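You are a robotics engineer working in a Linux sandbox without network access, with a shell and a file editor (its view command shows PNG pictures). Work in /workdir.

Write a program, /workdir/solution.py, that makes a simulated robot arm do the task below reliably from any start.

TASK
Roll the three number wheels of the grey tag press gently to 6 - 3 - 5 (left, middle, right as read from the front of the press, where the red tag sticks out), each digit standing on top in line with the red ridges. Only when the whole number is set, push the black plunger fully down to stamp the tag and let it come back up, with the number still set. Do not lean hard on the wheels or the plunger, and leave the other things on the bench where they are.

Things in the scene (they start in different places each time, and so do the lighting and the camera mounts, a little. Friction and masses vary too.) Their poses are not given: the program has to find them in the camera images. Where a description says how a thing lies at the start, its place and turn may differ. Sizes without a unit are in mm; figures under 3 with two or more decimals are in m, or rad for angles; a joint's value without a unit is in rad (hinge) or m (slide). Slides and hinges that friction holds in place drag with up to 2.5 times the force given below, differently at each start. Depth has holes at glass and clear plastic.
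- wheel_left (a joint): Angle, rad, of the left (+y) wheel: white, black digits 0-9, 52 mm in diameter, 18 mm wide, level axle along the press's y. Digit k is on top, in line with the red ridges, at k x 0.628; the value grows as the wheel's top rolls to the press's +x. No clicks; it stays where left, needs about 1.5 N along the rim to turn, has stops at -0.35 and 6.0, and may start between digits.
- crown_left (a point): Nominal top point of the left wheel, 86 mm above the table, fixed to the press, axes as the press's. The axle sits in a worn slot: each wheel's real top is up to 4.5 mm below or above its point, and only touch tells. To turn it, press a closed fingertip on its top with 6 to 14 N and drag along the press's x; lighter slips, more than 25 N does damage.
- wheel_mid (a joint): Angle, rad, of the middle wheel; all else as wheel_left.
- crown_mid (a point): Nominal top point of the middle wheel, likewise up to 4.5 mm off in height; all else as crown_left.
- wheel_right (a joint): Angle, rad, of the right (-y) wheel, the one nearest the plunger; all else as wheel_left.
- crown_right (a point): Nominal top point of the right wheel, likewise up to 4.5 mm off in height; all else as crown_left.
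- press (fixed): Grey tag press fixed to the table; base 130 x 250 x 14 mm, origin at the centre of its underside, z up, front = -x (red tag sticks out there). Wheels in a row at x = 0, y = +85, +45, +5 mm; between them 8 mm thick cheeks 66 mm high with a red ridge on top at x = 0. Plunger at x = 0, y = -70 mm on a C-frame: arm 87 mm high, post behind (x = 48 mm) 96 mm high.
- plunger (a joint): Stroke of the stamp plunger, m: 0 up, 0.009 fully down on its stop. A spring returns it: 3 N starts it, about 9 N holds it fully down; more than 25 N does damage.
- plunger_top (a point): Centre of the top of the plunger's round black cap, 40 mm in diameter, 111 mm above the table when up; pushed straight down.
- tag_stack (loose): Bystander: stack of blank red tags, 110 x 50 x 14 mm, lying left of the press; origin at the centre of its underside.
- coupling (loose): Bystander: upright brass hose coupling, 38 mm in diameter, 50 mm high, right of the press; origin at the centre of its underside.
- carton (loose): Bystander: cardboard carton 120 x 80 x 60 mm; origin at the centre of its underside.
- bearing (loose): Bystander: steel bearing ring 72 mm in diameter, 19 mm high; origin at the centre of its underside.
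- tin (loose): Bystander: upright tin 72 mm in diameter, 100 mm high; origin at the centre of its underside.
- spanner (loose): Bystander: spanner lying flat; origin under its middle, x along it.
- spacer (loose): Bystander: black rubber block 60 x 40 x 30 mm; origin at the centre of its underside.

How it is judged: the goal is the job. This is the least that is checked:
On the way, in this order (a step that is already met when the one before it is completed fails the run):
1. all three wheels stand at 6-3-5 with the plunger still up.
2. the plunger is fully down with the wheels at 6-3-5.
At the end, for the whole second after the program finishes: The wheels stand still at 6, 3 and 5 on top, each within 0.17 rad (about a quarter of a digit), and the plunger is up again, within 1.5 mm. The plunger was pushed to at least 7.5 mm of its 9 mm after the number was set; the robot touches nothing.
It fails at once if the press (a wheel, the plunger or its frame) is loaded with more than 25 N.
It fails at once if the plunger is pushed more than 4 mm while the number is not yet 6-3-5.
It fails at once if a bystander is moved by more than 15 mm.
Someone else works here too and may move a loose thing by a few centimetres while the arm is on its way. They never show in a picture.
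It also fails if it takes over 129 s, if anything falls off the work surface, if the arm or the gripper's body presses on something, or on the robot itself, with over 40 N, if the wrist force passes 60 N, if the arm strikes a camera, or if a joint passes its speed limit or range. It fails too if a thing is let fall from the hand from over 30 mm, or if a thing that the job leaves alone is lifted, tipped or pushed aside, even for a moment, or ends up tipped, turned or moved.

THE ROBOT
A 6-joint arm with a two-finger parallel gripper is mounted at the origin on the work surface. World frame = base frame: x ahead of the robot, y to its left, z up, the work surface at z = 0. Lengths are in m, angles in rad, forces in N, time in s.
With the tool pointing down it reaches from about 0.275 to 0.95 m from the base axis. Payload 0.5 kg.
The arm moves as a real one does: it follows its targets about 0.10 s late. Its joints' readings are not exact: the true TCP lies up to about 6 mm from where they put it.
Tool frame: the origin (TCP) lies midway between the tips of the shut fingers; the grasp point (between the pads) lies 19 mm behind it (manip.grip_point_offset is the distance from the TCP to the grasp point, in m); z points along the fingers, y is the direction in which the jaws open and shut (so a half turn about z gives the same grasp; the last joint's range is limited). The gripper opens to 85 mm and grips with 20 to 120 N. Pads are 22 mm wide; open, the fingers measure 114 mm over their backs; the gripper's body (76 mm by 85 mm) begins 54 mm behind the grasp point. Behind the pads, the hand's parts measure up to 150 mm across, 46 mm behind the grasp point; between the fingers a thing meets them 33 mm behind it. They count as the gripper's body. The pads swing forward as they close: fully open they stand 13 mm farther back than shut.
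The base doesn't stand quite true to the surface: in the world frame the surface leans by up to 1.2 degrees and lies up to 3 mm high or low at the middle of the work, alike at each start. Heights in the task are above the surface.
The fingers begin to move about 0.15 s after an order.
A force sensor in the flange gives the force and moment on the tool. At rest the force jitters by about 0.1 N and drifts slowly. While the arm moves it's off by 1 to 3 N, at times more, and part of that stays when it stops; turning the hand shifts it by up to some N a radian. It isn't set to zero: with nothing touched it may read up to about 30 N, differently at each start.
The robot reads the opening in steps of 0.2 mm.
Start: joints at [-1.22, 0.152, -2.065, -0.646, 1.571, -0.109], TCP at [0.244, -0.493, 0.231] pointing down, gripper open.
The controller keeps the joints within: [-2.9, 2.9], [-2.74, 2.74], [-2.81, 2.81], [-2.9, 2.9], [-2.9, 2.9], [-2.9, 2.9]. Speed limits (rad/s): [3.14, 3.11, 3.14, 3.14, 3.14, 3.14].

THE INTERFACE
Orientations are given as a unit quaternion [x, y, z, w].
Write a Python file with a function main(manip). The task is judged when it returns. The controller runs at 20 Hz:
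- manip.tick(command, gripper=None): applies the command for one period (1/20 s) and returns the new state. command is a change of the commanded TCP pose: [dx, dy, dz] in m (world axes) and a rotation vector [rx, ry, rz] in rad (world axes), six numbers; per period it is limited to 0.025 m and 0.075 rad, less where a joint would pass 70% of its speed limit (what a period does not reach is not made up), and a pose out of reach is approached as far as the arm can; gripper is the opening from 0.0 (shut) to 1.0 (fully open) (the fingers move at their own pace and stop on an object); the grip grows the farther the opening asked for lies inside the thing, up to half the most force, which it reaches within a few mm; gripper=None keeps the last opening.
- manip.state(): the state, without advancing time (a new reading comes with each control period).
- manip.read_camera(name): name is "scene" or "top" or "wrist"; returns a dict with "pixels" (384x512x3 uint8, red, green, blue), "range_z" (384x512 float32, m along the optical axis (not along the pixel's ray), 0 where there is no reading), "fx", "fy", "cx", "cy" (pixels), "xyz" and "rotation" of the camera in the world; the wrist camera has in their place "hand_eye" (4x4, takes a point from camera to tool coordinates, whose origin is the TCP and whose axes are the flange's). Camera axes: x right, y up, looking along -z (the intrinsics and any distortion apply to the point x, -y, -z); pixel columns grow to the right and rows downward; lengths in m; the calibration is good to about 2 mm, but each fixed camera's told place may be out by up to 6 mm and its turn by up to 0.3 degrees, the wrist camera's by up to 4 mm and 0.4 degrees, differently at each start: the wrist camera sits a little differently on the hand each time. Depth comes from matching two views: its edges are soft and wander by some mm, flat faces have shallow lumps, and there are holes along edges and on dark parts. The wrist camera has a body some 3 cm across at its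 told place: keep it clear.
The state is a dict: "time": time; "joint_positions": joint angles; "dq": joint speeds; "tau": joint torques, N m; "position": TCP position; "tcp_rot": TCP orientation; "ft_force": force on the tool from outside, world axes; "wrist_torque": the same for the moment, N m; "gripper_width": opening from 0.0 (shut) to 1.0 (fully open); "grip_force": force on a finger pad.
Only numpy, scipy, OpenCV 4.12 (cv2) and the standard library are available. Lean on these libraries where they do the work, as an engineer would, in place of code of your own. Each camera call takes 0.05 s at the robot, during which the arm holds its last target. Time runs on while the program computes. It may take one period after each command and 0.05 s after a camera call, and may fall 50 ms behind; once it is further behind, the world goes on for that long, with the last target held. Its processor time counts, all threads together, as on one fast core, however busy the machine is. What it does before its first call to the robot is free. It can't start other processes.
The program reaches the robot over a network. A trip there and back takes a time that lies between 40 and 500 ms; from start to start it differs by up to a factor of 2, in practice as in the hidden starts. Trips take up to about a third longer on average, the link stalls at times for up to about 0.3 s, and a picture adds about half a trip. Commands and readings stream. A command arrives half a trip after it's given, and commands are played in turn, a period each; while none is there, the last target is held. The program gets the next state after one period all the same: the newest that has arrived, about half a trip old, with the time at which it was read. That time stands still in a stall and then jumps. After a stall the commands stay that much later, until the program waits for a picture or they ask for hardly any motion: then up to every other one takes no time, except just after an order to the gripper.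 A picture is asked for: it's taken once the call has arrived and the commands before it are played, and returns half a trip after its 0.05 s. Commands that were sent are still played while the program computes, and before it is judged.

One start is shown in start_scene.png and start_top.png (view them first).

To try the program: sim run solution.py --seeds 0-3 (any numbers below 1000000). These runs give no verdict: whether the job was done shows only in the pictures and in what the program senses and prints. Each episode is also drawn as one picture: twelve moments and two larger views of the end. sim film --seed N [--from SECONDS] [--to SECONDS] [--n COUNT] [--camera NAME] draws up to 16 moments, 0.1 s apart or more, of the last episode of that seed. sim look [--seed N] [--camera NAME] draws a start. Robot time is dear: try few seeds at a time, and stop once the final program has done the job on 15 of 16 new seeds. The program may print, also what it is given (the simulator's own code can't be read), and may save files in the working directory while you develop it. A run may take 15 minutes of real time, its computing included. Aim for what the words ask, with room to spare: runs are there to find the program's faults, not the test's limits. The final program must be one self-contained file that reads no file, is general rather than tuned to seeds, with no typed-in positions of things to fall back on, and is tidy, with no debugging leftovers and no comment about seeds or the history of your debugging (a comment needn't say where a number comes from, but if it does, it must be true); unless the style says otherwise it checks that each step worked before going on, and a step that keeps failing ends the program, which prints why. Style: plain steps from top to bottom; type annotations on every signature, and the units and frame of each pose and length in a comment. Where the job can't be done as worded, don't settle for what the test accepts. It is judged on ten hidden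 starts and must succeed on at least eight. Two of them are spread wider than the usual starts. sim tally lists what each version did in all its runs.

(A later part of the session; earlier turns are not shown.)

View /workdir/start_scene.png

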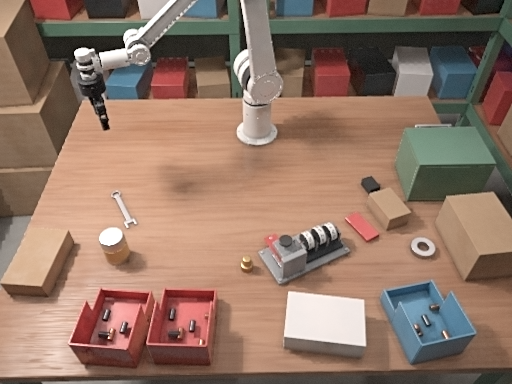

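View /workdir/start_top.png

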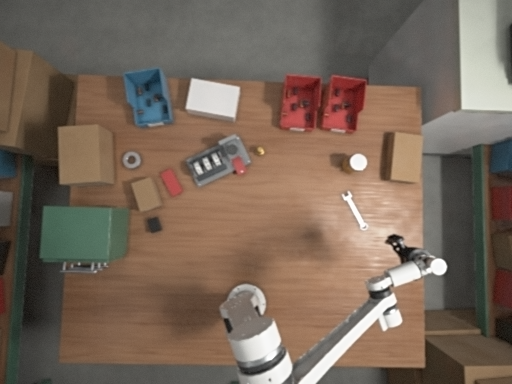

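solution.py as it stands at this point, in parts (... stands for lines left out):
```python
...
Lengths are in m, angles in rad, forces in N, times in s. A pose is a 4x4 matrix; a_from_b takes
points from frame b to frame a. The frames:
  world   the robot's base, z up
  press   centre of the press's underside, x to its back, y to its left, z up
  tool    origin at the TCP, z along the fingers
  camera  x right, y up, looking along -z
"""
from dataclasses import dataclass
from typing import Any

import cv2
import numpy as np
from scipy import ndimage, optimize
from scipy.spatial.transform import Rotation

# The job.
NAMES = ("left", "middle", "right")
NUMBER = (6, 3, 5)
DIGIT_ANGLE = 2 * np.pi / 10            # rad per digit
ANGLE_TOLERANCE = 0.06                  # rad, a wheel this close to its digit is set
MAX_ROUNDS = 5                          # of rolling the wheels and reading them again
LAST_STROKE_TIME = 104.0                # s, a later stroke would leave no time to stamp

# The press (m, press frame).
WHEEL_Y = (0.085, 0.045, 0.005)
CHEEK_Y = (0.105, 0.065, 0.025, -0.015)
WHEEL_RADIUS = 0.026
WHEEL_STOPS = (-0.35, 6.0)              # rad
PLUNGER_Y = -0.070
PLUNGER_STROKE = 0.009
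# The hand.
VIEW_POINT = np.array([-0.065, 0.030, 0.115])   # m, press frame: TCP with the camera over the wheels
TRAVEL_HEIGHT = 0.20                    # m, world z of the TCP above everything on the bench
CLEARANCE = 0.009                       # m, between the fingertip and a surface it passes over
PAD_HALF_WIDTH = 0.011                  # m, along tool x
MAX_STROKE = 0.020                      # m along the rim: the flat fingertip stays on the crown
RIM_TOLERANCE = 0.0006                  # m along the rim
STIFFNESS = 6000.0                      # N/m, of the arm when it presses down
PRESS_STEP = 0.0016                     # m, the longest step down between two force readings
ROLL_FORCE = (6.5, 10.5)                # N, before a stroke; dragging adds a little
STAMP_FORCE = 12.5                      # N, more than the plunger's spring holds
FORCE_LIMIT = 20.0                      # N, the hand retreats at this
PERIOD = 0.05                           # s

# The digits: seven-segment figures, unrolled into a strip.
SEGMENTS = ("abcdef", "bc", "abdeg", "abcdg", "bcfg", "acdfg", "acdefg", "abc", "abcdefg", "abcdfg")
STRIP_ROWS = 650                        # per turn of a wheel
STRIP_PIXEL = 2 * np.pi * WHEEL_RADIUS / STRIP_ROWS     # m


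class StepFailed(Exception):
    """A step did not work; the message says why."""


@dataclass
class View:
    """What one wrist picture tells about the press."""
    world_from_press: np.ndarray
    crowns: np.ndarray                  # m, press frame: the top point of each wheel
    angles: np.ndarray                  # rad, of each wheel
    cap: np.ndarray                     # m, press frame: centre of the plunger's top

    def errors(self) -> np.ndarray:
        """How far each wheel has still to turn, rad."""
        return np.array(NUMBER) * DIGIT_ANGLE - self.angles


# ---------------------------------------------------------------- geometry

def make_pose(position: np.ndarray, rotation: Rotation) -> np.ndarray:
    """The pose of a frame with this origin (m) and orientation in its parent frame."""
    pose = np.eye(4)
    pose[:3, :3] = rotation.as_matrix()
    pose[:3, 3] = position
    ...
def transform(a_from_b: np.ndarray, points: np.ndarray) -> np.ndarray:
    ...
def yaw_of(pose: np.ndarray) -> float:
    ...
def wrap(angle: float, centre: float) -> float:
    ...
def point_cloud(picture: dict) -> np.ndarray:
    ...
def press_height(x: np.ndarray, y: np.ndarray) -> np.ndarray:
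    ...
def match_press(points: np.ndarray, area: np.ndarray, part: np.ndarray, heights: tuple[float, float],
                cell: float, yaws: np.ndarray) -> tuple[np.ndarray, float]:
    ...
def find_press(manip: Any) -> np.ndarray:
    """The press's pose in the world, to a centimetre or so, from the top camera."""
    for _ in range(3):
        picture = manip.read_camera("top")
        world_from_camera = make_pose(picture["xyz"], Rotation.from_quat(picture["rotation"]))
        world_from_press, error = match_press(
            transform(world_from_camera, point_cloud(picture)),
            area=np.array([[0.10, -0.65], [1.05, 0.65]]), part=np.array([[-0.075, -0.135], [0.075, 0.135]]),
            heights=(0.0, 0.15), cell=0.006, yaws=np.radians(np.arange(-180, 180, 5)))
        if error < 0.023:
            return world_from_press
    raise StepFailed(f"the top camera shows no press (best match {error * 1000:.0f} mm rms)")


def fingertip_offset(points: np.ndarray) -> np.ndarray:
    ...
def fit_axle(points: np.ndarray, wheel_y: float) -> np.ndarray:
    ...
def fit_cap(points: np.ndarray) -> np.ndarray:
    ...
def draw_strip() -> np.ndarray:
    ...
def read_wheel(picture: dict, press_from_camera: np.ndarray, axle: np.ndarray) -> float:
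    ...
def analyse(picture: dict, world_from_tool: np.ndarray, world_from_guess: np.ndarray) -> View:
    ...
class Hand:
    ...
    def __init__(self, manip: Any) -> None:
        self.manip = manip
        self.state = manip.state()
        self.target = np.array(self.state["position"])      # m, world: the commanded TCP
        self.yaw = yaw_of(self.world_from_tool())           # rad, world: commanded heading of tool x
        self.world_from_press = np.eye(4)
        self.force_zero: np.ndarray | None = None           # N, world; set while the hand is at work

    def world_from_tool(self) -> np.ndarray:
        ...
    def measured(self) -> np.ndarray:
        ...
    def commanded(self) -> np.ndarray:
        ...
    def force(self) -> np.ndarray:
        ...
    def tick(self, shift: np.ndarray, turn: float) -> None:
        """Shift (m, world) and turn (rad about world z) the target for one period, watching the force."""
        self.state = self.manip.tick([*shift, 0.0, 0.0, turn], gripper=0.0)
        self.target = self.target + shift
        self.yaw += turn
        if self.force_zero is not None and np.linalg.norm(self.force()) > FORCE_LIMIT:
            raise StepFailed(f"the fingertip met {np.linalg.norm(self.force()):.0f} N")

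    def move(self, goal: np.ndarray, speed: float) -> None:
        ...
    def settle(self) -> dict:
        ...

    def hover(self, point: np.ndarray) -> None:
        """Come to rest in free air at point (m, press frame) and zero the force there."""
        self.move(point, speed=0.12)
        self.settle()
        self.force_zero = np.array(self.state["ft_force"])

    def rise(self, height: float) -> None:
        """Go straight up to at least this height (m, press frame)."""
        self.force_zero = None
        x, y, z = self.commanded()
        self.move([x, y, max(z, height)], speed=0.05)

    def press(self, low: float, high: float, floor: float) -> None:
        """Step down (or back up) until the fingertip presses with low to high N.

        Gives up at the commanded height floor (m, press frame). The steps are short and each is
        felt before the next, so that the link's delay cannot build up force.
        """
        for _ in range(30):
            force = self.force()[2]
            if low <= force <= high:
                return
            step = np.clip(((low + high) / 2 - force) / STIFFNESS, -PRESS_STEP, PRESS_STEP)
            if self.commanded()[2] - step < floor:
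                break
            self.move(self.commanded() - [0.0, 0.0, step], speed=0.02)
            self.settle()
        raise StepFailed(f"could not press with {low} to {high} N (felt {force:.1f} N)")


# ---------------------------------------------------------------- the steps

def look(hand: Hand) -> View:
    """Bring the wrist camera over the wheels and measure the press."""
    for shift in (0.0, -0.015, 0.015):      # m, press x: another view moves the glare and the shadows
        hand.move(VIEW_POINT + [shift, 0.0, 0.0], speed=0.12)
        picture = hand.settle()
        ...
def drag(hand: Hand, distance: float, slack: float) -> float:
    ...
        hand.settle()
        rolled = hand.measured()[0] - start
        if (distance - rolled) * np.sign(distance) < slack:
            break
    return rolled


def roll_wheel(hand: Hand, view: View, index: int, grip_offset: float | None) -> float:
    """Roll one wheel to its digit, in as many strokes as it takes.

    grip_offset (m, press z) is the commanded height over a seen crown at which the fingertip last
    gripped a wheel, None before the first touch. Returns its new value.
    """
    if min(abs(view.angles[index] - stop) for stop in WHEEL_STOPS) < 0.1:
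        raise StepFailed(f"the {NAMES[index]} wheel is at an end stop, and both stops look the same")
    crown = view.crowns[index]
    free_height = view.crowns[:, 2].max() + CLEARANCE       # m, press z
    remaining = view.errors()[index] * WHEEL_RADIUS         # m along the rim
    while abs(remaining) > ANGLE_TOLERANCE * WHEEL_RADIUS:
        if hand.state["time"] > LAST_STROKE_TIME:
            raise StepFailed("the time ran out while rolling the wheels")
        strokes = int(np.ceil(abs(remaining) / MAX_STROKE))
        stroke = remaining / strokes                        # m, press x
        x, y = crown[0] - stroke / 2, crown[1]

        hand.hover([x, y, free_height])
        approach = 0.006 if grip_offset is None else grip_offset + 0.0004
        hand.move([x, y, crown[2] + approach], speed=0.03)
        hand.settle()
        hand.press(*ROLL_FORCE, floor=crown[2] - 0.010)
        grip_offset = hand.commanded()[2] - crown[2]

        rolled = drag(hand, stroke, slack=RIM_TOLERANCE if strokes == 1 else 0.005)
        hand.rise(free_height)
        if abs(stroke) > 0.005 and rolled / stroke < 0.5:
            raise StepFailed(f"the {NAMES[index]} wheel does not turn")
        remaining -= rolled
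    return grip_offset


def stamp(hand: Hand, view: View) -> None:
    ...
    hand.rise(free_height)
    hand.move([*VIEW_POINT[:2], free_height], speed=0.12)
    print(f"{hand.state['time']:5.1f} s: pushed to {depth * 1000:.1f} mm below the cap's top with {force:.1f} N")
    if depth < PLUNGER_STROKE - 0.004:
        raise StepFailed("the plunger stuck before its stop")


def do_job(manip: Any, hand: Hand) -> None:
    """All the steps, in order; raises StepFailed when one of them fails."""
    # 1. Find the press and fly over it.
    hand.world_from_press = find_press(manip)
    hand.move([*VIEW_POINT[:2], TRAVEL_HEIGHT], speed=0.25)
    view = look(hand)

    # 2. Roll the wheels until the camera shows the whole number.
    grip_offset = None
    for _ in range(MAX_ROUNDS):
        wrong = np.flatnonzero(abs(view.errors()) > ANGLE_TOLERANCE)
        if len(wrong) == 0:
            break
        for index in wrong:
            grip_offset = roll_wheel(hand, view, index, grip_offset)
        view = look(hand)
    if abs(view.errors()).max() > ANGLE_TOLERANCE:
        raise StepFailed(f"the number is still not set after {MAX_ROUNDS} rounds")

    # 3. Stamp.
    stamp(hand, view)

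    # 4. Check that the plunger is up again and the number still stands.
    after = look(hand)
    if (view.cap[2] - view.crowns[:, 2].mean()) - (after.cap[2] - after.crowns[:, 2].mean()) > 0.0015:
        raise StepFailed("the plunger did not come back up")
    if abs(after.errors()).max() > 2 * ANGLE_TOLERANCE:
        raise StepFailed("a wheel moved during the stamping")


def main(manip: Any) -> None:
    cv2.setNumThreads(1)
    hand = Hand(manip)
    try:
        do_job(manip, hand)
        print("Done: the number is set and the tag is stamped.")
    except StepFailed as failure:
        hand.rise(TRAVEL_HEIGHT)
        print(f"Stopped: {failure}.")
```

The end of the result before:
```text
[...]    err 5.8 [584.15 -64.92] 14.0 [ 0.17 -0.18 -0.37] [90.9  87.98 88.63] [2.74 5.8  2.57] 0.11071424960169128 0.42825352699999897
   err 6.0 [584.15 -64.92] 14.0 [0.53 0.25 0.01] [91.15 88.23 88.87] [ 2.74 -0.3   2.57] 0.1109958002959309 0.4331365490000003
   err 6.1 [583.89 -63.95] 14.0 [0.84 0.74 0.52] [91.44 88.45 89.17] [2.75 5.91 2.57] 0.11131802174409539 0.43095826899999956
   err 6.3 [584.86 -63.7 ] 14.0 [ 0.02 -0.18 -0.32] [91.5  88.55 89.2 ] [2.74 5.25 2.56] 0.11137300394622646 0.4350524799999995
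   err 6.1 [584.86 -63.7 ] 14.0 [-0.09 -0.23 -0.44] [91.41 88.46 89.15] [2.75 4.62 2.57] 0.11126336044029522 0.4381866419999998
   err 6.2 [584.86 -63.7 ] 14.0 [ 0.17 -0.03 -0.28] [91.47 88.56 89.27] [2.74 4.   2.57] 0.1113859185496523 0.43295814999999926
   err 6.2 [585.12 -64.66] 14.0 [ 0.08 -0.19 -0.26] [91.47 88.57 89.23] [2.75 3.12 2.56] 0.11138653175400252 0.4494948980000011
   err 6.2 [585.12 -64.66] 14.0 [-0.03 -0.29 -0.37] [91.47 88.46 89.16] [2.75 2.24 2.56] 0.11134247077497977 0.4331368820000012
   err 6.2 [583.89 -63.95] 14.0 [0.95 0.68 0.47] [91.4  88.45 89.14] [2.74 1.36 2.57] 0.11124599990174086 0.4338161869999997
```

```bash
cd /workdir; sed -i 's/if error < 0.023:/if error < 0.018:/' solution.py
cat > wrap.txt <<'E'

# ---- dev logging
_main=main; _drag=drag; _tick=Hand.tick; _press=Hand.press; _an=analyse; _mp=match_press; LOG=[]; PICS=[]
def _t(self,a,b):
    try: _tick(self,a,b)
    finally: LOG.append((self.state['time'],self.commanded(),self.measured(),None if self.force_zero is None else self.force()))
Hand.tick=_t
def _p(self,lo,hi,floor):
    n=len(LOG); t=self.state['time']; f=self.force()[2]; _press(self,lo,hi,floor)
    print(f"   press {t:.1f}-{self.state['time']:.1f} F {f:.1f}->{self.force()[2]:.1f} max {max([l[3][2] for l in LOG[n-5:]]):.1f} z {self.measured()[2]*1e3:.1f}")
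Hand.press=_p
def drag(hand,distance,slack):
    n=len(LOG); r=_drag(hand,distance,slack); F=np.array([l[3] for l in LOG[n:]])
    print(f"   drag {distance*1e3:.1f} got {r*1e3:.1f} Fz {F[:,2].min():.1f}..{F[:,2].max():.1f} |F| {np.linalg.norm(F,axis=1).max():.1f} t {hand.state['time']:.1f}"); return r
def match_press(*a,**k):
    r=_mp(*a,**k)
    if len(PICS)<2: print(f'   match {r[1]*1e3:.1f}',np.round(r[0][:2,3],3),round(np.degrees(yaw_of(r[0]))))
    return r
def analyse(*a):
    PICS.append(a)
    try: v=_an(*a)
    except StepFailed as e: print('   LOOK FAILED',e); raise
    if len(PICS)==1: print('   crowns',np.round(v.crowns[:,2]*1e3,1),round(v.cap[2]*1e3,1))
    return v
def main(manip):
    import pickle
    try: _main(manip)
    finally: pickle.dump((LOG,PICS),open('d/r_%.4f_%.4f.pk'%tuple(PICS[0][1][:2,3]),'wb'))
E
cat solution.py wrap.txt > dev.py; sim run dev.py --seeds 0-3
```

```text
seed 0: ran (57.5 s, 1.24 s of it while the program computed)
  peaks (forces smoothed over 0.04 s; joint_speed as a share of its limit): {'wrist_N': 22.54, 'joint_speed': 0.26}
  printed:
       match 11.1 [ 0.538 -0.074] 0
       match 5.3 [-0.01   0.003] -1
       crowns [88.4 84.4 88.9] 109.6
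      4.8 s: the wheels read [3.27 4.78 4.92]
       press 7.6-20.4 F -0.2->6.5 max 13.7 z 87.2
       drag 14.9 got 13.9 Fz -0.3..6.8 |F| 7.4 t 21.8
       press 24.1-26.0 F -0.5->7.9 max 7.9 z 87.1
       drag 15.3 got 14.1 Fz 7.6..15.3 |F| 16.1 t 27.6
       press 30.1-31.8 F 6.1->7.7 max 7.7 z 87.1
       drag 16.5 got 16.4 Fz 7.5..15.8 |F| 16.7 t 34.3
       press 37.1-37.1 F 9.5->9.5 max 9.5 z 83.5
       drag -14.5 got -11.2 Fz 8.3..14.1 |F| 14.4 t 38.5
       press 41.1-43.0 F 6.3->8.4 max 8.4 z 83.3
       drag -17.8 got -18.1 Fz 7.4..14.9 |F| 15.6 t 45.5
     47.2 s: the wheels read [5.46 3.02 4.91]
       press 50.3-52.2 F 4.3->10.3 max 10.3 z 87.1
    Stopped: the fingertip met 20 N.
seed 1: ran (79.31 s, 1.52 s of it while the program computed)
  peaks (forces smoothed over 0.04 s; joint_speed as a share of its limit): {'wrist_N': 18.96, 'joint_speed': 0.32}
  printed:
       match 9.8 [0.496 0.172] 25
       match 5.4 [-0.008 -0.006] 1
       crowns [88.4 89.5 86. ] 110.3
      5.6 s: the wheels read [4.31 4.95 2.96]
       press 8.5-15.8 F 0.6->7.8 max 7.8 z 88.1
       drag 13.8 got 13.0 Fz 7.8..15.4 |F| 15.9 t 17.3
       press 19.9-21.9 F 5.9->9.4 max 9.4 z 88.0
       drag 14.7 got 14.6 Fz 9.0..16.5 |F| 16.9 t 24.4
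       press 27.3-29.3 F 5.2->10.3 max 10.3 z 89.2
       drag -15.9 got -12.6 Fz 10.2..15.5 |F| 16.1 t 30.9
       press 33.5-33.5 F 10.4->10.4 max 10.4 z 89.0
       drag -19.3 got -19.5 Fz 10.1..12.7 |F| 14.2 t 36.4
       press 39.2-39.2 F 8.3->8.3 max 8.3 z 85.9
       drag 16.7 got 15.2 Fz 8.2..14.1 |F| 14.7 t 40.8
       press 43.7-49.8 F 10.7->9.6 max 12.1 z 85.8
       drag 18.1 got 18.1 Fz 6.9..11.3 |F| 11.9 t 52.5
     54.4 s: the wheels read [6.03 3.01 5.07]
       press 58.3-74.5 F 0.1->14.5 max 18.3 z 101.6
     76.5 s: pushed to 9.5 mm below the cap's top with 14.5 N
     77.5 s: the wheels read [6.02 3.02 5.08]
    Done: the number is set and the tag is stamped.
seed 2: ran (54.11 s, 1.43 s of it while the program computed)
  peaks (forces smoothed over 0.04 s; joint_speed as a share of its limit): {'wrist_N': 21.02, 'joint_speed': 0.25}
  printed:
       match 10.4 [ 0.58 -0.08] -15
       match 4.8 [-0.013  0.   ] -2
       crowns [87.6 83.7 85.2] 109.1
      4.7 s: the wheels read [4.4  5.01 5.06]
       press 7.4-11.7 F 0.5->6.9 max 6.9 z 88.4
       drag 13.0 got 12.0 Fz 6.7..13.5 |F| 13.9 t 13.0
       press 15.4-16.3 F 1.1->10.3 max 10.3 z 88.3
       drag 14.0 got 14.0 Fz 9.8..17.6 |F| 18.4 t 18.5
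       press 21.3-21.3 F 8.4->8.4 max 8.4 z 84.3
       drag -16.5 got -13.2 Fz 8.0..13.7 |F| 14.4 t 22.7
       press 25.4-27.1 F 5.6->6.7 max 6.7 z 84.1
       drag -19.7 got -20.2 Fz 6.6..15.9 |F| 16.2 t 29.7
     31.3 s: the wheels read [5.99 2.9  5.05]
       press 34.3-36.9 F 4.8->10.4 max 10.5 z 84.3
       drag 1.7 got 1.8 Fz 10.2..16.9 |F| 17.0 t 38.9
     40.6 s: the wheels read [6.   2.91 5.06]
    Stopped: the fingertip met 21 N.
seed 3: ran (82.01 s, 1.27 s of it while the program computed)
  peaks (forces smoothed over 0.04 s; joint_speed as a share of its limit): {'wrist_N': 18.2, 'joint_speed': 0.25}
  printed:
       match 9.0 [ 0.592 -0.068] 15
       match 6.1 [-0.007  0.006] -1
       crowns [91.  88.1 88.8] 110.9
      4.8 s: the wheels read [4.37 4.17 4.09]
       press 7.6-15.3 F -0.2->7.9 max 7.9 z 89.0
       drag 13.3 got 12.4 Fz 7.8..14.6 |F| 15.3 t 16.8
       press 19.3-19.3 F 7.0->7.0 max 7.0 z 89.1
       drag 14.2 got 14.2 Fz 6.8..12.0 |F| 15.1 t 21.7
       press 24.4-34.8 F 3.3->9.7 max 12.6 z 86.2
       drag -19.1 got -19.1 Fz 7.5..10.0 |F| 12.9 t 37.4
       press 40.2-42.0 F 0.0->10.1 max 10.1 z 87.0
       drag 14.8 got 14.7 Fz 10.1..16.0 |F| 16.6 t 44.4
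     46.3 s: the wheels read [6.04 3.02 5.03]
    Stopped: could not press with 12.5 to 15.5 N (felt 16.1 N).
seed 0 drawn, picture: /workdir/pics/film_12_0.png
seed 1 drawn, picture: /workdir/pics/film_12_1.png
seed 2 drawn, picture: /workdir/pics/film_12_2.png
seed 3 drawn, picture: /workdir/pics/film_12_3.png
4 run
```

```bash
cd /workdir; ls d/r_*; cat > lg.py <<'E'
import pickle,sys,numpy as np
np.set_printoptions(precision=2,suppress=True,linewidth=200)
L,_=pickle.load(open(sys.argv[1],'rb')); t0,t1=map(float,sys.argv[2:4]); allr=len(sys.argv)>4
for i,(t,c,m,f) in enumerate(L):
    if t0<=t<=t1 and f is not None and (allr or (t-L[i-1][0]>.33)): print(f'{t:6.2f} c {c[0]*1e3:6.2f} {c[2]*1e3:7.2f}  m {m[0]*1e3:6.2f} {m[2]*1e3:7.2f} F',f)
E
for f in d/r_*; do echo $f; python3 lg.py $f 6 100 | head -90; done
```

```text
d/r_0.4248_0.1712.pk
d/r_0.4733_-0.0445.pk
d/r_0.5220_-0.0564.pk
d/r_0.5256_-0.0348.pk
d/r_0.4248_0.1712.pk
  8.52 c  -6.55   94.40  m  -5.83   95.83 F [-0.28  0.69  0.63]
  9.61 c  -6.55   93.09  m  -6.61   93.56 F [-0.04  0.8   0.59]
 10.55 c  -6.55   91.77  m  -6.59   92.58 F [0.38 0.68 0.53]
 11.58 c  -6.55   90.44  m  -6.84   90.83 F [0.62 0.36 0.33]
 12.60 c  -6.55   89.08  m  -6.50   89.88 F [0.02 0.48 0.65]
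 13.57 c  -6.55   87.77  m  -6.73   88.19 F [-1.07  0.45  2.6 ]
 14.68 c  -6.55   86.79  m  -6.20   88.10 F [-2.47 -0.09  5.93]
 15.78 c  -6.55   86.36  m  -5.84   88.06 F [-2.68  0.2   7.83]
 17.30 c   7.29   86.36  m   7.14   88.06 F [-5.55  4.43 13.32]
 19.89 c  -6.98   86.76  m  -5.89   88.09 F [-2.45 -1.12  5.86]
 20.90 c  -6.98   86.32  m  -5.91   88.11 F [-1.36 -1.34  5.25]
 21.90 c  -6.98   85.78  m  -5.48   88.03 F [-2.68 -0.86  9.44]
 23.40 c   7.72   85.78  m   8.25   88.05 F [-3.94  1.76 14.55]
 24.42 c   8.69   85.78  m   9.15   88.04 F [-4.23  2.27 13.91]
 27.28 c   8.59   87.27  m  10.53   89.32 F [ 0.12 -0.68  5.24]
 28.30 c   8.59   86.73  m  10.49   89.33 F [ 1.18 -0.05  4.98]
 29.32 c   8.59   86.14  m  10.71   89.20 F [-2.5  -1.23 10.32]
 30.88 c  -7.35   86.14  m  -1.87   89.16 F [ 5.48 -2.38 14.64]
 33.53 c  10.27   86.54  m  12.89   88.97 F [-3.08  0.01 10.43]
 35.24 c  -9.03   86.54  m  -2.68   89.22 F [ 6.38 -4.47 11.67]
 36.35 c -12.75   86.54  m  -6.64   89.08 F [ 5.27 -4.52 12.31]
 39.25 c  -7.53   83.40  m  -4.90   85.88 F [-2.93 -0.98  8.32]
 40.83 c   9.12   83.40  m  10.28   85.82 F [-2.21 -1.43 11.84]
 43.74 c  -8.27   83.80  m  -6.75   85.77 F [-4.3  -0.45 10.69]
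 44.75 c  -8.27   84.16  m  -6.75   85.77 F [-4.27 -0.43 10.81]
 45.77 c  -8.27   84.55  m  -6.75   85.77 F [-4.18 -0.39 10.88]
 46.72 c  -8.27   84.95  m  -6.75   85.77 F [-4.27 -0.72 10.74]
 47.76 c  -8.27   85.32  m  -6.74   85.78 F [-4.34 -0.69 10.68]
 48.76 c  -8.27   85.68  m  -6.77   85.76 F [-3.51 -0.38 11.9 ]
 49.77 c  -8.27   86.25  m  -6.89   85.81 F [-0.42  0.05  9.56]
 51.44 c   9.86   86.25  m   7.55   85.96 F [-5.75  4.46  8.  ]
 52.48 c  13.55   86.25  m  11.22   85.83 F [-5.01  3.59  6.87]
 58.33 c   0.00  111.14  m  -0.19  112.06 F [-0.01  0.5   0.09]
 59.30 c   0.00  109.54  m   0.05  110.20 F [-1.2  -0.04  1.19]
 60.27 c   0.00  107.94  m   0.17  108.92 F [-1.03 -0.53  1.91]
 61.36 c   0.00  106.34  m   0.17  107.00 F [-0.15 -0.2   3.42]
 62.38 c   0.00  104.74  m   0.15  105.70 F [2.9  0.37 4.28]
 63.38 c   0.00  103.14  m   0.16  103.81 F [ 1.93 -0.06  5.29]
 64.37 c   0.00  101.69  m   0.17  102.47 F [1.83 0.09 6.04]
 65.40 c   0.00  100.36  m   0.25  101.60 F [-6.14 -0.68 16.87]
 66.40 c   0.00  100.84  m   0.25  101.61 F [-6.16 -0.97 16.92]
 67.41 c   0.00  101.33  m   0.24  101.60 F [-6.27 -0.84 16.8 ]
 68.47 c   0.00  101.80  m   0.24  101.61 F [-6.1  -0.96 16.89]
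 69.47 c   0.00  102.28  m   0.22  101.59 F [-5.03 -0.69 17.54]
 70.47 c   0.00  102.87  m   0.22  101.60 F [-3.6  -0.57 18.35]
 71.51 c   0.00  103.59  m   0.12  101.71 F [5.62 0.4  7.77]
 72.51 c   0.00  102.55  m   0.13  101.72 F [5.81 0.55 7.6 ]
 73.48 c   0.00  101.49  m   0.13  101.72 F [4.02 0.5  6.75]
 74.47 c   0.00  100.28  m   0.23  101.64 F [-3.96 -0.92 14.52]
d/r_0.4733_-0.0445.pk
  7.59 c  -7.24   94.41  m  -6.33   95.72 F [ 0.23  0.32 -0.18]
  8.45 c  -7.24   92.97  m  -7.02   93.47 F [-0.23  0.33  0.68]
  9.33 c  -7.24   91.66  m  -7.07   92.36 F [-0.55  0.06  0.27]
 10.25 c  -7.24   90.29  m  -7.32   90.57 F [-0.42 -0.16  0.74]
 11.12 c  -7.24   89.00  m  -6.96   89.81 F [-0.33  0.17  0.43]
 12.07 c  -7.24   87.65  m  -7.39   87.92 F [0.01 0.37 0.22]
 12.96 c  -7.24   86.27  m  -6.91   87.25 F [-1.04  0.57  2.6 ]
 13.93 c  -7.24   85.29  m  -6.19   87.04 F [-4.2   1.11 11.53]
 14.84 c  -7.24   85.79  m  -6.19   87.04 F [-4.39  1.05 11.28]
 15.75 c  -7.24   86.26  m  -6.19   87.05 F [-4.25  1.07 11.12]
 16.69 c  -7.24   86.69  m  -6.17   87.05 F [-4.46  1.4  11.21]
 17.62 c  -7.24   87.15  m  -6.20   87.04 F [-3.81  1.05 12.06]
 18.52 c  -7.24   87.74  m  -6.26   87.01 F [-2.79  1.07 13.59]
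 19.50 c  -7.24   88.59  m  -6.58   87.15 F [2.68 0.5  6.49]
 20.38 c  -7.24   88.25  m  -6.58   87.15 F [2.86 0.61 6.5 ]
 21.81 c   7.61   88.25  m   7.37   88.36 F [-0.15  0.74 -0.32]
 24.06 c  -7.47   88.65  m  -7.58   88.76 F [-0.14 -0.28 -0.47]
 25.10 c  -7.47   87.16  m  -7.10   88.09 F [-0.59 -0.43 -0.33]
 25.97 c  -7.47   85.69  m  -6.51   87.12 F [-4.07  0.1   7.92]
 27.60 c   7.84   85.69  m   7.63   87.14 F [-3.45  5.14 12.31]
 30.10 c  -8.06   86.09  m  -6.93   87.14 F [-2.93  0.53  6.09]
 31.00 c  -8.06   85.69  m  -6.95   87.14 F [-2.89  0.45  5.49]
 31.82 c  -8.06   85.18  m  -6.84   87.09 F [-4.    0.64  7.73]
 33.34 c   8.43   85.18  m   8.74   87.13 F [-4.08  5.25 13.21]
 34.27 c   9.33   85.18  m   9.57   87.10 F [-3.78  4.96 12.53]
 37.09 c   7.25   81.55  m   8.34   83.46 F [-1.9   1.48  9.5 ]
 38.48 c  -7.26   81.55  m  -2.88   83.37 F [ 2.1  -5.66 11.91]
 41.14 c   8.89   81.95  m  10.13   83.40 F [-1.85  0.42  6.32]
 42.07 c   8.89   81.58  m  10.19   83.44 F [-1.72  0.79  5.06]
 43.00 c   8.89   81.01  m  10.73   83.33 F [-1.25  0.37  8.37]
 44.57 c  -8.90   81.01  m  -3.54   83.33 F [ 1.64 -7.16 13.22]
 45.54 c -12.44   81.01  m  -7.33   83.19 F [ 0.96 -7.32 13.7 ]
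 50.33 c  -4.90   86.07  m  -3.74   87.26 F [ 1.22 -0.72  4.27]
 51.38 c  -4.90   85.36  m  -3.89   87.23 F [ 3.49 -0.68  5.59]
 52.22 c  -4.90   84.88  m  -3.75   87.13 F [-0.17 -0.7  10.32]
 53.48 c   4.00   84.88  m   3.53   87.03 F [-4.04  2.58 19.84]
d/r_0.5220_-0.0564.pk
  7.59 c  -6.41   97.04  m  -5.82   97.91 F [-0.28 -0.11 -0.19]
  8.48 c  -6.41   95.59  m  -5.60   96.87 F [-0.08  0.15 -0.3 ]
  9.44 c  -6.41   94.12  m  -6.55   94.39 F [-0.19  0.43 -0.14]
 10.40 c  -6.41   92.68  m  -6.16   93.62 F [-0.26  0.37 -0.16]
 11.37 c  -6.41   91.24  m  -6.39   91.74 F [-0.05  0.49  0.13]
 12.26 c  -6.41   89.84  m  -6.50   90.56 F [0.35 0.52 0.01]
 13.27 c  -6.41   88.43  m  -6.24   89.13 F [-2.73  0.93  4.41]
 14.21 c  -6.41   87.75  m  -6.09   89.08 F [-3.17  1.24  6.5 ]
 15.35 c  -6.41   87.41  m  -5.86   89.05 F [-3.42  1.76  7.89]
 16.76 c   6.92   87.41  m   6.57   89.03 F [-4.08  4.59 13.58]
 19.32 c  -6.86   87.81  m  -6.24   89.05 F [-3.15  1.03  6.99]
 20.76 c   7.37   87.81  m   6.41   89.06 F [-5.32  7.75 11.58]
 21.67 c   8.95   87.81  m   7.95   89.07 F [-4.61  7.48 11.6 ]
 24.45 c   9.53   85.31  m  10.26   86.35 F [ 1.48 -0.9   3.35]
 25.32 c   9.53   84.45  m  10.18   86.28 F [ 3.19 -3.63  5.52]
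 26.26 c   9.53   83.95  m  10.19   86.29 F [ 3.37 -3.75  5.41]
 27.18 c   9.53   83.44  m  10.35   86.13 F [-0.06 -4.13 10.56]
 28.11 c   9.53   83.78  m  10.37   86.14 F [-0.2  -4.15 10.65]
 28.96 c   9.53   84.14  m  10.38   86.14 F [-0.23 -3.98 10.73]
 29.93 c   9.53   84.51  m  10.36   86.14 F [-0.07 -4.   10.64]
 30.89 c   9.53   84.87  m  10.37   86.14 F [-0.08 -4.03 10.75]
 31.85 c   9.53   85.24  m  10.37   86.14 F [-0.25 -3.99 10.59]
 32.84 c   9.53   85.59  m  10.35   86.14 F [ 0.43 -4.12 11.42]
 33.73 c   9.53   86.08  m  10.31   86.11 F [ 1.22 -4.44 12.31]
 34.77 c   9.53   86.71  m  10.17   86.17 F [ 3.63 -4.38  9.66]
 36.42 c  -9.53   86.71  m  -8.01   86.21 F [ 3.12 -7.73  8.34]
 37.42 c -10.40   86.71  m  -8.93   86.14 F [ 3.29 -7.3   8.79]
 40.18 c  -7.70   87.79  m  -7.47   88.14 F [-0.36 -0.61  0.01]
 41.09 c  -7.70   86.38  m  -7.54   87.49 F [-0.53 -0.35  0.26]
 42.05 c  -7.70   85.00  m  -6.75   87.04 F [-4.52  1.11 10.05]
 43.46 c   7.12   85.00  m   7.35   87.06 F [-3.27 -0.3  13.26]
 44.42 c   7.83   85.00  m   7.97   87.05 F [-3.5  -0.11 12.95]
 50.03 c  -0.00  111.32  m  -0.14  112.12 F [ 0.21 -0.54  0.08]
 50.93 c  -0.00  109.72  m   0.01  110.14 F [ 0.47 -0.16 -0.13]
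 51.92 c  -0.00  108.12  m   0.46  109.36 F [ 1.11 -0.34  1.41]
 52.86 c  -0.00  106.52  m   0.23  107.31 F [ 2.11 -0.64  3.03]
 53.77 c  -0.00  104.92  m   0.09  105.75 F [ 2.67 -0.94  3.32]
 54.83 c  -0.00  103.32  m   0.10  103.93 F [ 2.56 -1.9   5.07]
 55.78 c  -0.00  101.83  m   0.12  102.64 F [ 1.12 -1.49  5.91]
 56.70 c  -0.00  100.48  m   0.14  101.38 F [ 1.63 -1.63  6.14]
 57.58 c  -0.00   99.17  m   0.21  100.70 F [-6.27  0.57 16.56]
 58.52 c  -0.00   99.60  m   0.20  100.70 F [-6.19  0.63 16.47]
 59.47 c  -0.00  100.01  m   0.21  100.71 F [-6.34  0.5  16.49]
 60.48 c  -0.00  100.43  m   0.21  100.69 F [-6.45  0.56 16.6 ]
 61.35 c  -0.00  100.86  m   0.21  100.70 F [-6.42  0.42 16.45]
 62.35 c  -0.00  101.27  m   0.19  100.69 F [-5.87  0.43 16.63]
 63.26 c  -0.00  101.71  m   0.19  100.69 F [-4.62 -0.01 17.08]
 64.17 c  -0.00  102.22  m   0.17  100.67 F [-3.59 -0.3  17.31]
 65.23 c  -0.00  102.77  m   0.12  100.76 F [ 2.04 -1.61 10.83]
 66.12 c  -0.00  102.24  m   0.13  100.77 F [ 2.21 -1.51 10.78]
 67.05 c  -0.00  101.71  m   0.11  100.75 F [ 2.13 -1.58 10.89]
 68.10 c  -0.00  101.19  m   0.13  100.78 F [ 2.2  -1.44 10.86]
 69.02 c  -0.00  100.67  m   0.13  100.77 F [ 1.48 -1.45 10.88]
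 69.93 c  -0.00  100.15  m   0.14  100.77 F [ 0.02 -0.94 10.45]
 70.84 c  -0.00   99.55  m   0.14  100.76 F [-1.35 -0.82  9.9 ]
 71.72 c  -0.00   98.87  m   0.19  100.69 F [-6.24  0.5  16.03]
 72.68 c  -0.00   99.21  m   0.21  100.71 F [-6.51  0.36 15.93]
 73.66 c  -0.00   99.53  m   0.20  100.69 F [-6.56  0.32 16.08]
 74.64 c  -0.00   99.88  m   0.19  100.71 F [-6.36  0.36 16.15]
 75.48 c  -0.00  100.23  m   0.19  100.70 F [-6.41  0.34 16.15]
 76.44 c  -0.00  100.59  m   0.19  100.71 F [-6.47  0.3  16.  ]
 77.38 c  -0.00  100.93  m   0.20  100.70 F [-5.83  0.11 16.12]
 78.31 c  -0.00  101.28  m   0.18  100.68 F [-5.17  0.06 16.29]
d/r_0.5256_-0.0348.pk
  7.41 c  -6.17   93.61  m  -5.42   94.91 F [-0.92  0.55  0.52]
  8.26 c  -6.17   92.28  m  -5.47   93.11 F [-0.5   0.16  0.15]
  9.06 c  -6.17   90.89  m  -5.93   91.62 F [ 0.16 -0.03  0.27]
  9.97 c  -6.17   89.52  m  -5.87   89.99 F [-0.14 -0.03  0.79]
 10.88 c  -6.17   88.23  m  -5.88   89.04 F [-0.19 -0.05  0.04]
 11.74 c  -6.17   86.82  m  -5.20   88.40 F [-3.06  0.59  6.93]
 13.04 c   6.86   86.82  m   6.83   88.34 F [-2.9   1.38 11.4 ]
 15.36 c  -6.68   87.22  m  -5.62   88.53 F [-0.25  0.67  1.14]
 16.27 c  -6.68   86.00  m  -5.29   88.33 F [-3.81  0.57 10.26]
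 17.69 c   7.36   86.00  m   7.25   88.28 F [-5.63 -6.94 16.01]
 18.52 c   8.85   86.00  m   8.71   88.22 F [-5.   -6.34 15.81]
 21.26 c   8.62   82.52  m   9.79   84.30 F [-1.82 -1.99  8.37]
 22.73 c  -7.84   82.52  m  -3.40   84.26 F [ 0.35 -3.36 13.22]
 25.37 c  10.25   82.92  m  11.44   84.18 F [-0.08 -1.01  5.61]
 26.25 c  10.25   82.44  m  11.47   84.21 F [-0.22 -1.04  5.17]
 27.14 c  10.25   81.88  m  11.76   84.13 F [-0.74 -1.26  6.69]
 28.68 c  -9.47   81.88  m  -4.16   84.21 F [ 3.21  5.17 14.74]
 29.68 c -13.28   81.88  m  -8.39   84.00 F [ 1.48  5.58 15.11]
 34.30 c  -0.71   82.62  m   1.02   84.43 F [ 1.39 -0.7   4.82]
 35.18 c  -0.71   82.00  m   0.99   84.42 F [ 1.64 -0.81  4.54]
 36.02 c  -0.71   81.34  m   1.35   84.33 F [-0.95 -0.39 10.54]
 36.92 c  -0.71   81.68  m   1.33   84.32 F [-1.06 -0.52 10.38]
 37.97 c   0.98   81.68  m   1.46   84.24 F [-1.22 -0.31 16.76]
 38.88 c   2.55   81.68  m   3.11   84.28 F [-2.06 -0.74 15.21]
 44.12 c   0.00  109.54  m   0.20  110.38 F [0.43 0.02 0.14]
 45.07 c   0.00  107.94  m   0.43  108.61 F [-1.77  1.41  2.4 ]
 45.99 c   0.00  106.34  m   0.54  107.24 F [-0.81  0.81  3.33]
 46.87 c   0.00  104.74  m   0.53  105.42 F [-0.49  1.    3.75]
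 47.64 c   0.00  103.14  m   0.51  104.10 F [0.79 0.4  5.09]
 48.62 c   0.00  101.66  m   0.51  102.32 F [0.26 1.1  5.92]
 49.48 c   0.00  100.31  m   0.51  101.05 F [0.13 1.37 6.49]
 50.40 c   0.00   99.06  m   0.62  100.50 F [-8.24  4.28 18.3 ]
```

```bash
cd /workdir; python3 - <<'E'
s=open('solution.py').read()
def sub(a,b):
    global s
    assert s.count(a)==1,a
    s=s.replace(a,b)
def between(a,b,new):
    global s
    i,j=s.index(a),s.index(b); s=s[:i]+new+s[j:]
sub("from dataclasses import dataclass\n","from dataclasses import dataclass, field\n")
sub("ANGLE_TOLERANCE = 0.06                  # rad, a wheel this close to its digit is set\n",
"""ANGLE_AIM = 0.07                        # rad, a wheel farther than this from its digit is rolled
ANGLE_LIMIT = 0.12                      # rad, no stamping with a wheel farther off than this
""")
sub("LAST_STROKE_TIME = 104.0 ","LAST_STROKE_TIME = 105.0 ")
between("STIFFNESS =","FORCE_LIMIT =","""STIFFNESS = 8000.0                      # N/m, of the arm when it presses down
TOUCH_FORCE = 3.0                       # N, well above the sensor's drift
ROLL_FORCE = 9.5                        # N, on a wheel while it is dragged
STAMP_FORCE = 11.5                      # N, more than the plunger's spring holds
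""")
sub('''# ---------------------------------------------------------------- geometry''','''@dataclass
class Feel:
    """What touching the wheels has shown so far; all in m along press z."""
    tops: dict[int, float] = field(default_factory=dict)    # measured TCP on each touched wheel
    height_error: float = 0.0025        # felt minus seen height; taken as high until the first touch
    grip_depth: float = 0.0012          # commanded TCP below a wheel's top that gives ROLL_FORCE


# ---------------------------------------------------------------- geometry''')
sub("        self.force_zero: np.ndarray | None = None           # N, world; set while the hand is at work\n",
"""        self.force_zero = np.array(self.state["ft_force"])  # N, world: the reading in free air
        self.force_limit = FORCE_LIMIT
""")
sub("if self.force_zero is not None and np.linalg.norm(self.force()) > FORCE_LIMIT:","if np.linalg.norm(self.force()) > self.force_limit:")
between("    def rise(","# ---------------------------------------------------------------- the steps",'''    def rise(self, height: float) -> None:
        """Go straight up to at least this height (m, press frame)."""
        x, y, z = self.commanded()
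        self.move([x, y, max(z, height)], speed=0.05)

    def feel_down(self, start: float, floor: float, step: float, force: float) -> float:
        """Step down from start until the fingertip presses with this force (N); returns its measured height.

        start, floor and the result are heights (m, press frame). Each step (m) is felt before the
        next is taken, so that the link's delay cannot build up force.
        """
        x, y, _ = self.commanded()
        for height in np.arange(start, floor, -step):
            self.move([x, y, height], speed=0.02)
            self.settle()
            if self.force()[2] >= force:
                return self.measured()[2]
        raise StepFailed(f"the fingertip went down to {floor * 1000:.0f} mm without meeting {force} N")


''')
between("def roll_wheel(","def do_job(",'''def roll_wheel(hand: Hand, view: View, index: int, feel: Feel) -> None:
    """Roll one wheel to its digit, in as many strokes as it takes."""
    if min(abs(view.angles[index] - stop) for stop in WHEEL_STOPS) < 0.1:
        raise StepFailed(f"the {NAMES[index]} wheel is at an end stop, and both stops look the same")
    crown = view.crowns[index]                              # m, press frame
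    free_height = view.crowns[:, 2].max() + CLEARANCE       # m, press z
    remaining = view.errors()[index] * WHEEL_RADIUS         # m along the rim
    while abs(remaining) > ANGLE_AIM * WHEEL_RADIUS:
        if hand.state["time"] > LAST_STROKE_TIME:
            raise StepFailed("the time ran out while rolling the wheels")
        strokes = int(np.ceil(abs(remaining) / MAX_STROKE))
        stroke = remaining / strokes                        # m, press x
        x, y = crown[0] - stroke / 2, crown[1]              # m, press frame: where the stroke begins

        # Put the fingertip on the wheel; the first time, find the real top by touch.
        hand.hover([x, y, free_height])
        if index not in feel.tops:
            feel.tops[index] = hand.feel_down(start=crown[2] + feel.height_error + 0.001,
                                              floor=crown[2] - 0.010, step=0.0009, force=TOUCH_FORCE)
            feel.height_error = feel.tops[index] - crown[2]
        hand.move([x, y, feel.tops[index] - feel.grip_depth], speed=0.03)
        hand.settle()

        # Drag. The arm's joint friction masks the force at rest, so the depth is tuned after the drag.
        rolled = drag(hand, stroke, slack=RIM_TOLERANCE if strokes == 1 else 0.005)
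        feel.grip_depth += np.clip((ROLL_FORCE - hand.force()[2]) / STIFFNESS, -0.0004, 0.0003)
        hand.rise(free_height)
        if abs(stroke) > 0.005 and rolled / stroke < 0.5:
            raise StepFailed(f"the {NAMES[index]} wheel does not turn")
        remaining -= rolled


def stamp(hand: Hand, view: View, feel: Feel) -> None:
    """Push the plunger down to its stop and let it come back up."""
    x, y, top = view.cap + [0.0, 0.0, feel.height_error]    # m, press frame
    free_height = top + 2 * CLEARANCE                       # m, press z
    hand.rise(free_height)
    hand.move([x, y, free_height], speed=0.12)
    hand.hover([x, y, top + CLEARANCE])

    stop = top - PLUNGER_STROKE                             # m, press z
    reached = hand.feel_down(start=stop + 0.002, floor=stop - 0.006, step=0.0004, force=STAMP_FORCE)
    print(f"{hand.state['time']:5.1f} s: the plunger is {(top - reached) * 1000:.1f} mm down "
          f"under {hand.force()[2]:.1f} N")
    if reached > stop + 0.0025:
        raise StepFailed("the plunger stuck before its stop")

    hand.move([x, y, top], speed=0.02)
    hand.rise(free_height)
    hand.move([*VIEW_POINT[:2], free_height], speed=0.12)


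''')
sub("    grip_offset = None\n    for","    feel = Feel()\n    for")
sub("wrong = np.flatnonzero(abs(view.errors()) > ANGLE_TOLERANCE)","wrong = np.flatnonzero(abs(view.errors()) > ANGLE_AIM)")
sub("grip_offset = roll_wheel(hand, view, index, grip_offset)","roll_wheel(hand, view, index, feel)")
sub("if abs(view.errors()).max() > ANGLE_TOLERANCE:","if abs(view.errors()).max() > ANGLE_LIMIT:")
sub("    stamp(hand, view)\n","    stamp(hand, view, feel)\n")
sub("> 2 * ANGLE_TOLERANCE","> ANGLE_LIMIT")
sub("        hand.rise(TRAVEL_HEIGHT)\n","        hand.force_limit = np.inf       # a force must not stop the retreat from it\n        hand.rise(TRAVEL_HEIGHT)\n")
open('solution.py','w').write(s)
w=open('wrap.txt').read()
w=w.replace("Hand.press","Hand.feel_down").replace("def _p(self,lo,hi,floor):","def _p(self,**k):").replace("_press(self,lo,hi,floor)","r=_press(self,**k)").replace("z {self.measured()[2]*1e3:.1f}\")","z {self.measured()[2]*1e3:.1f}\"); return r")
w=w.replace("t {hand.state['time']:.1f}\")","end {F[-1,2]:.1f} lead {(hand.measured()-hand.commanded())[2]*1e3:.2f} t {hand.state['time']:.1f}\")")
open('wrap.txt','w').write(w)
E
rm d/r_*; cat solution.py wrap.txt > dev.py; sim run dev.py --seeds 0-3
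```

```text
seed 0: ran (56.42 s, 2.23 s of it while the program computed)
  peaks (forces smoothed over 0.04 s; joint_speed as a share of its limit): {'wrist_N': 15.9, 'joint_speed': 0.26}
  printed:
       match 11.1 [ 0.538 -0.074] 0
       match 5.4 [-0.01   0.003] -1
       crowns [88.5 84.5 89.1] 109.8
      4.8 s: the wheels read [3.27 4.78 4.91]
       press 6.9-14.5 F 0.0->7.4 max 7.4 z 87.1
       drag 14.9 got 13.6 Fz 7.2..16.2 |F| 16.9 end 12.2 lead 1.21 t 16.9
       drag 15.5 got 13.2 Fz 4.9..10.5 |F| 11.5 end 9.4 lead 0.93 t 20.8
       drag 17.8 got 17.8 Fz 6.1..11.1 |F| 11.9 end 9.1 lead 0.87 t 25.8
       press 27.2-30.8 F 0.0->6.3 max 6.3 z 83.5
       drag -14.5 got -11.7 Fz 6.4..12.3 |F| 12.8 end 11.3 lead 0.81 t 33.2
       drag -17.4 got -17.5 Fz 4.2..10.0 |F| 11.4 end 8.9 lead 0.48 t 38.2
     39.9 s: the wheels read [6.01 2.99 4.93]
       press 42.5-51.5 F 0.0->13.3 max 13.3 z 100.5
     51.5 s: the plunger is 8.6 mm down under 13.3 N
     54.4 s: the wheels read [6.   2.99 4.92]
    Done: the number is set and the tag is stamped.
seed 1: ran (69.91 s, 2.1 s of it while the program computed)
  peaks (forces smoothed over 0.04 s; joint_speed as a share of its limit): {'wrist_N': 15.62, 'joint_speed': 0.32}
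  printed:
       match 9.8 [0.496 0.172] 25
       match 5.3 [-0.008 -0.006] 1
       crowns [88.3 89.4 85.9] 110.3
      5.7 s: the wheels read [4.31 4.95 2.96]
       press 7.8-15.1 F 0.0->10.2 max 10.2 z 88.0
       drag 13.8 got 12.9 Fz 9.8..12.0 |F| 13.3 end 11.9 lead 1.26 t 17.6
       drag 14.8 got 14.7 Fz 5.2..10.2 |F| 11.0 end 9.2 lead 1.00 t 22.9
       press 24.4-28.7 F 0.0->10.4 max 10.4 z 89.3
       drag -15.9 got -13.2 Fz 8.7..12.2 |F| 12.2 end 8.7 lead 0.92 t 31.2
       drag -18.7 got -18.8 Fz 4.4..8.6 |F| 10.4 end 7.1 lead 0.91 t 36.5
       press 37.9-41.5 F 0.0->6.2 max 6.2 z 85.9
       drag 16.7 got 15.6 Fz 7.5..15.2 |F| 16.0 end 12.0 lead 1.32 t 44.1
       drag 17.7 got 17.7 Fz 5.3..13.7 |F| 15.7 end 12.1 lead 0.95 t 49.6
     51.5 s: the wheels read [6.03 3.04 4.99]
       press 54.4-65.1 F 0.0->11.8 max 11.8 z 101.7
     65.1 s: the plunger is 9.5 mm down under 11.8 N
     68.1 s: the wheels read [6.02 3.04 4.99]
    Done: the number is set and the tag is stamped.
seed 2: ran (51.1 s, 1.91 s of it while the program computed)
  peaks (forces smoothed over 0.04 s; joint_speed as a share of its limit): {'wrist_N': 21.44, 'joint_speed': 0.25}
  printed:
       match 10.4 [ 0.58 -0.08] -15
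       match 4.8 [-0.013  0.   ] -2
       crowns [87.3 83.5 85. ] 108.9
      4.9 s: the wheels read [4.42 5.02 5.06]
       press 6.8-11.4 F 0.0->6.7 max 6.7 z 88.4
       drag 12.9 got 12.0 Fz 6.8..13.5 |F| 13.8 end 12.3 lead 1.14 t 13.6
       drag 13.7 got 13.7 Fz 0.8..12.6 |F| 14.6 end 10.7 lead 0.81 t 18.1
       press 19.4-23.3 F 0.0->6.8 max 6.8 z 84.4
       drag -16.5 got -13.9 Fz 6.7..12.8 |F| 13.1 end 11.1 lead 0.62 t 25.8
       drag -19.0 got -19.6 Fz 0.8..6.0 |F| 7.7 end 4.4 lead 0.37 t 29.8
     31.5 s: the wheels read [5.98 2.92 5.05]
    Stopped: the fingertip met 21 N.
seed 3: ran (59.56 s, 1.59 s of it while the program computed)
  peaks (forces smoothed over 0.04 s; joint_speed as a share of its limit): {'wrist_N': 21.49, 'joint_speed': 0.25}
  printed:
       match 9.0 [ 0.592 -0.068] 15
       match 6.2 [-0.007  0.006] -1
       crowns [91.  88.  88.7] 110.8
      4.9 s: the wheels read [4.37 4.17 4.09]
       press 7.0-15.7 F 0.0->9.6 max 9.6 z 89.0
       drag 13.3 got 11.8 Fz 9.4..13.9 |F| 14.5 end 13.5 lead 1.21 t 18.0
       drag 14.8 got 14.8 Fz 2.9..11.5 |F| 13.7 end 11.2 lead 0.81 t 22.9
       press 24.4-27.7 F 0.0->4.3 max 4.3 z 86.3
       drag -19.1 got -19.4 Fz 4.9..11.0 |F| 12.4 end 10.0 lead 0.30 t 31.3
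       press 32.8-36.2 F 0.0->4.1 max 4.1 z 87.2
       drag 14.8 got 14.8 Fz 4.7..10.6 |F| 11.3 end 9.6 lead 0.45 t 39.5
     41.4 s: the wheels read [6.   2.99 5.01]
    Stopped: the fingertip met 21 N.
seed 0 drawn, picture: /workdir/pics/film_16_0.png
seed 1 drawn, picture: /workdir/pics/film_16_1.png
seed 2 drawn, picture: /workdir/pics/film_16_2.png
seed 3 drawn, picture: /workdir/pics/film_16_3.png
4 run
```

```bash
cd /workdir; for f in d/r_*; do echo $f; python3 lg.py $f 31 100 | tail -14; done; python3 lg.py d/r_0.5256* 0 100 a | tail -75 | head -30
```

```text
d/r_0.4248_0.1712.pk
 51.55 c -65.00  115.00  m -64.41  116.47 F [-0.21 -0.4  -0.22]
 52.08 c -67.00  116.05  m -66.93  116.14 F [-0.04 -0.18  0.02]
 54.41 c   0.00  120.20  m   0.10  120.22 F [-0.39 -0.33  0.42]
 56.09 c   0.00  104.20  m   0.04  105.14 F [-2.44  0.57  5.33]
 57.09 c   0.00  103.80  m   0.06  104.47 F [-2.28  0.15  5.45]
 58.12 c   0.00  103.40  m   0.07  104.07 F [-2.71  0.13  6.01]
 59.09 c   0.00  103.00  m   0.06  103.70 F [-2.17  0.14  5.97]
 60.11 c   0.00  102.60  m   0.06  103.30 F [-3.15 -0.07  5.74]
 60.99 c   0.00  102.20  m   0.08  102.96 F [-2.91 -0.07  6.03]
 62.08 c   0.00  101.80  m   0.08  102.55 F [-3.64 -0.05  6.63]
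 63.12 c   0.00  101.40  m   0.08  102.19 F [-2.92 -0.15  6.76]
 64.09 c   0.00  101.00  m   0.08  101.79 F [-3.56 -0.31  6.75]
 65.09 c   0.00  100.60  m   0.10  101.67 F [-6.45 -0.7  11.82]
 68.14 c -65.00  115.00  m -65.22  115.61 F [ 0.31 -0.1   0.23]
d/r_0.4735_-0.0445.pk
 38.23 c -10.44   82.80  m  -8.23   83.28 F [ 0.86 -6.83  8.86]
 39.91 c -65.00  115.00  m -64.64  116.75 F [0.15 0.39 0.41]
 40.41 c -65.73  116.27  m -65.72  115.61 F [-0.08  0.44  0.03]
 42.48 c   0.00  118.17  m   0.67  118.45 F [ 0.4  -0.27  0.09]
 44.16 c   0.00  102.17  m   0.32  103.04 F [-3.81  2.38  5.66]
 45.08 c   0.00  101.77  m   0.32  102.79 F [-3.8   2.44  5.83]
 46.09 c   0.00  101.37  m   0.33  102.39 F [-4.43  2.56  6.12]
 46.97 c   0.00  100.97  m   0.32  102.02 F [-3.98  2.55  6.35]
 47.88 c   0.00  100.57  m   0.33  101.61 F [-4.31  2.8   6.46]
 48.70 c   0.00  100.17  m   0.33  101.26 F [-3.95  2.62  6.69]
 49.66 c   0.00   99.77  m   0.35  100.87 F [-4.21  2.75  6.82]
 50.58 c   0.00   99.37  m   0.36  100.57 F [-5.84  3.44  9.59]
 51.51 c   0.00   98.97  m   0.38  100.53 F [-8.38  4.4  13.29]
 54.42 c -65.00  115.00  m -65.08  115.31 F [-0.68  0.54  0.64]
d/r_0.5219_-0.0564.pk
 41.38 c -65.00  115.00  m -64.32  116.48 F [ 1.03 -0.1  -0.1 ]
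 43.85 c  -0.00  118.85  m   0.73  119.65 F [ 0.11 -0.15  0.23]
 45.50 c  -0.00  102.85  m   0.07  103.79 F [-3.68  1.44  5.1 ]
 46.42 c  -0.00  102.45  m   0.06  103.50 F [-3.62  1.37  4.77]
 47.39 c  -0.00  102.05  m   0.09  103.14 F [-3.98  1.65  5.22]
 48.29 c  -0.00  101.65  m   0.08  102.76 F [-3.78  1.84  5.38]
 49.29 c  -0.00  101.25  m   0.08  102.38 F [-4.22  2.12  5.8 ]
 50.19 c  -0.00  100.85  m   0.09  102.01 F [-3.91  1.97  5.9 ]
 51.13 c  -0.00  100.45  m   0.09  101.63 F [-4.5   2.34  6.3 ]
 52.05 c  -0.00  100.05  m   0.09  101.26 F [-4.16  2.32  6.48]
 52.95 c  -0.00   99.65  m   0.11  100.88 F [-5.3   2.13  6.68]
 53.88 c  -0.00   99.25  m   0.13  100.78 F [-7.88  2.74 10.46]
 54.86 c  -0.00   98.85  m   0.13  100.78 F [-8.23  3.1  10.66]
 55.81 c  -0.00   98.45  m   0.17  100.72 F [-13.05   3.91  16.42]
d/r_0.5253_-0.0347.pk
 35.97 c   0.00  103.95  m   0.34  104.85 F [-2.36  1.39  4.34]
 36.81 c   0.00  103.55  m   0.35  104.19 F [-2.81  1.57  4.94]
 37.59 c   0.00  103.15  m   0.32  103.84 F [-1.56  0.9   5.25]
 38.63 c   0.00  102.75  m   0.33  103.43 F [-1.91  1.22  5.63]
 39.50 c   0.00  102.35  m   0.34  103.04 F [-2.67  1.35  5.51]
 40.37 c   0.00  101.95  m   0.37  102.66 F [-3.45  1.54  5.38]
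 41.27 c   0.00  101.55  m   0.35  102.29 F [-2.7   1.74  5.82]
 42.12 c   0.00  101.15  m   0.36  101.89 F [-3.56  1.87  5.98]
 43.00 c   0.00  100.75  m   0.36  101.54 F [-3.36  1.58  6.26]
 43.80 c   0.00  100.35  m   0.36  101.14 F [-3.84  2.17  6.33]
 44.81 c   0.00   99.95  m   0.36  100.76 F [-3.7   2.    6.83]
 45.67 c   0.00   99.55  m   0.42  100.59 F [-7.31  3.02 10.94]
 46.52 c   0.00   99.15  m   0.39  100.58 F [-6.91  3.04 10.62]
 47.39 c   0.00   98.75  m   0.44  100.51 F [-11.34   4.54  17.6 ]
Traceback (most recent call last):
  File "/workdir/lg.py", line 3, in <module>
    L,_=pickle.load(open(sys.argv[1],'rb')); t0,t1=map(float,sys.argv[2:4]); allr=len(sys.argv)>4
                    ~~~~^^^^^^^^^^^^^^^^^^
FileNotFoundError: [Errno 2] No such file or directory: 'd/r_0.5256*'
```

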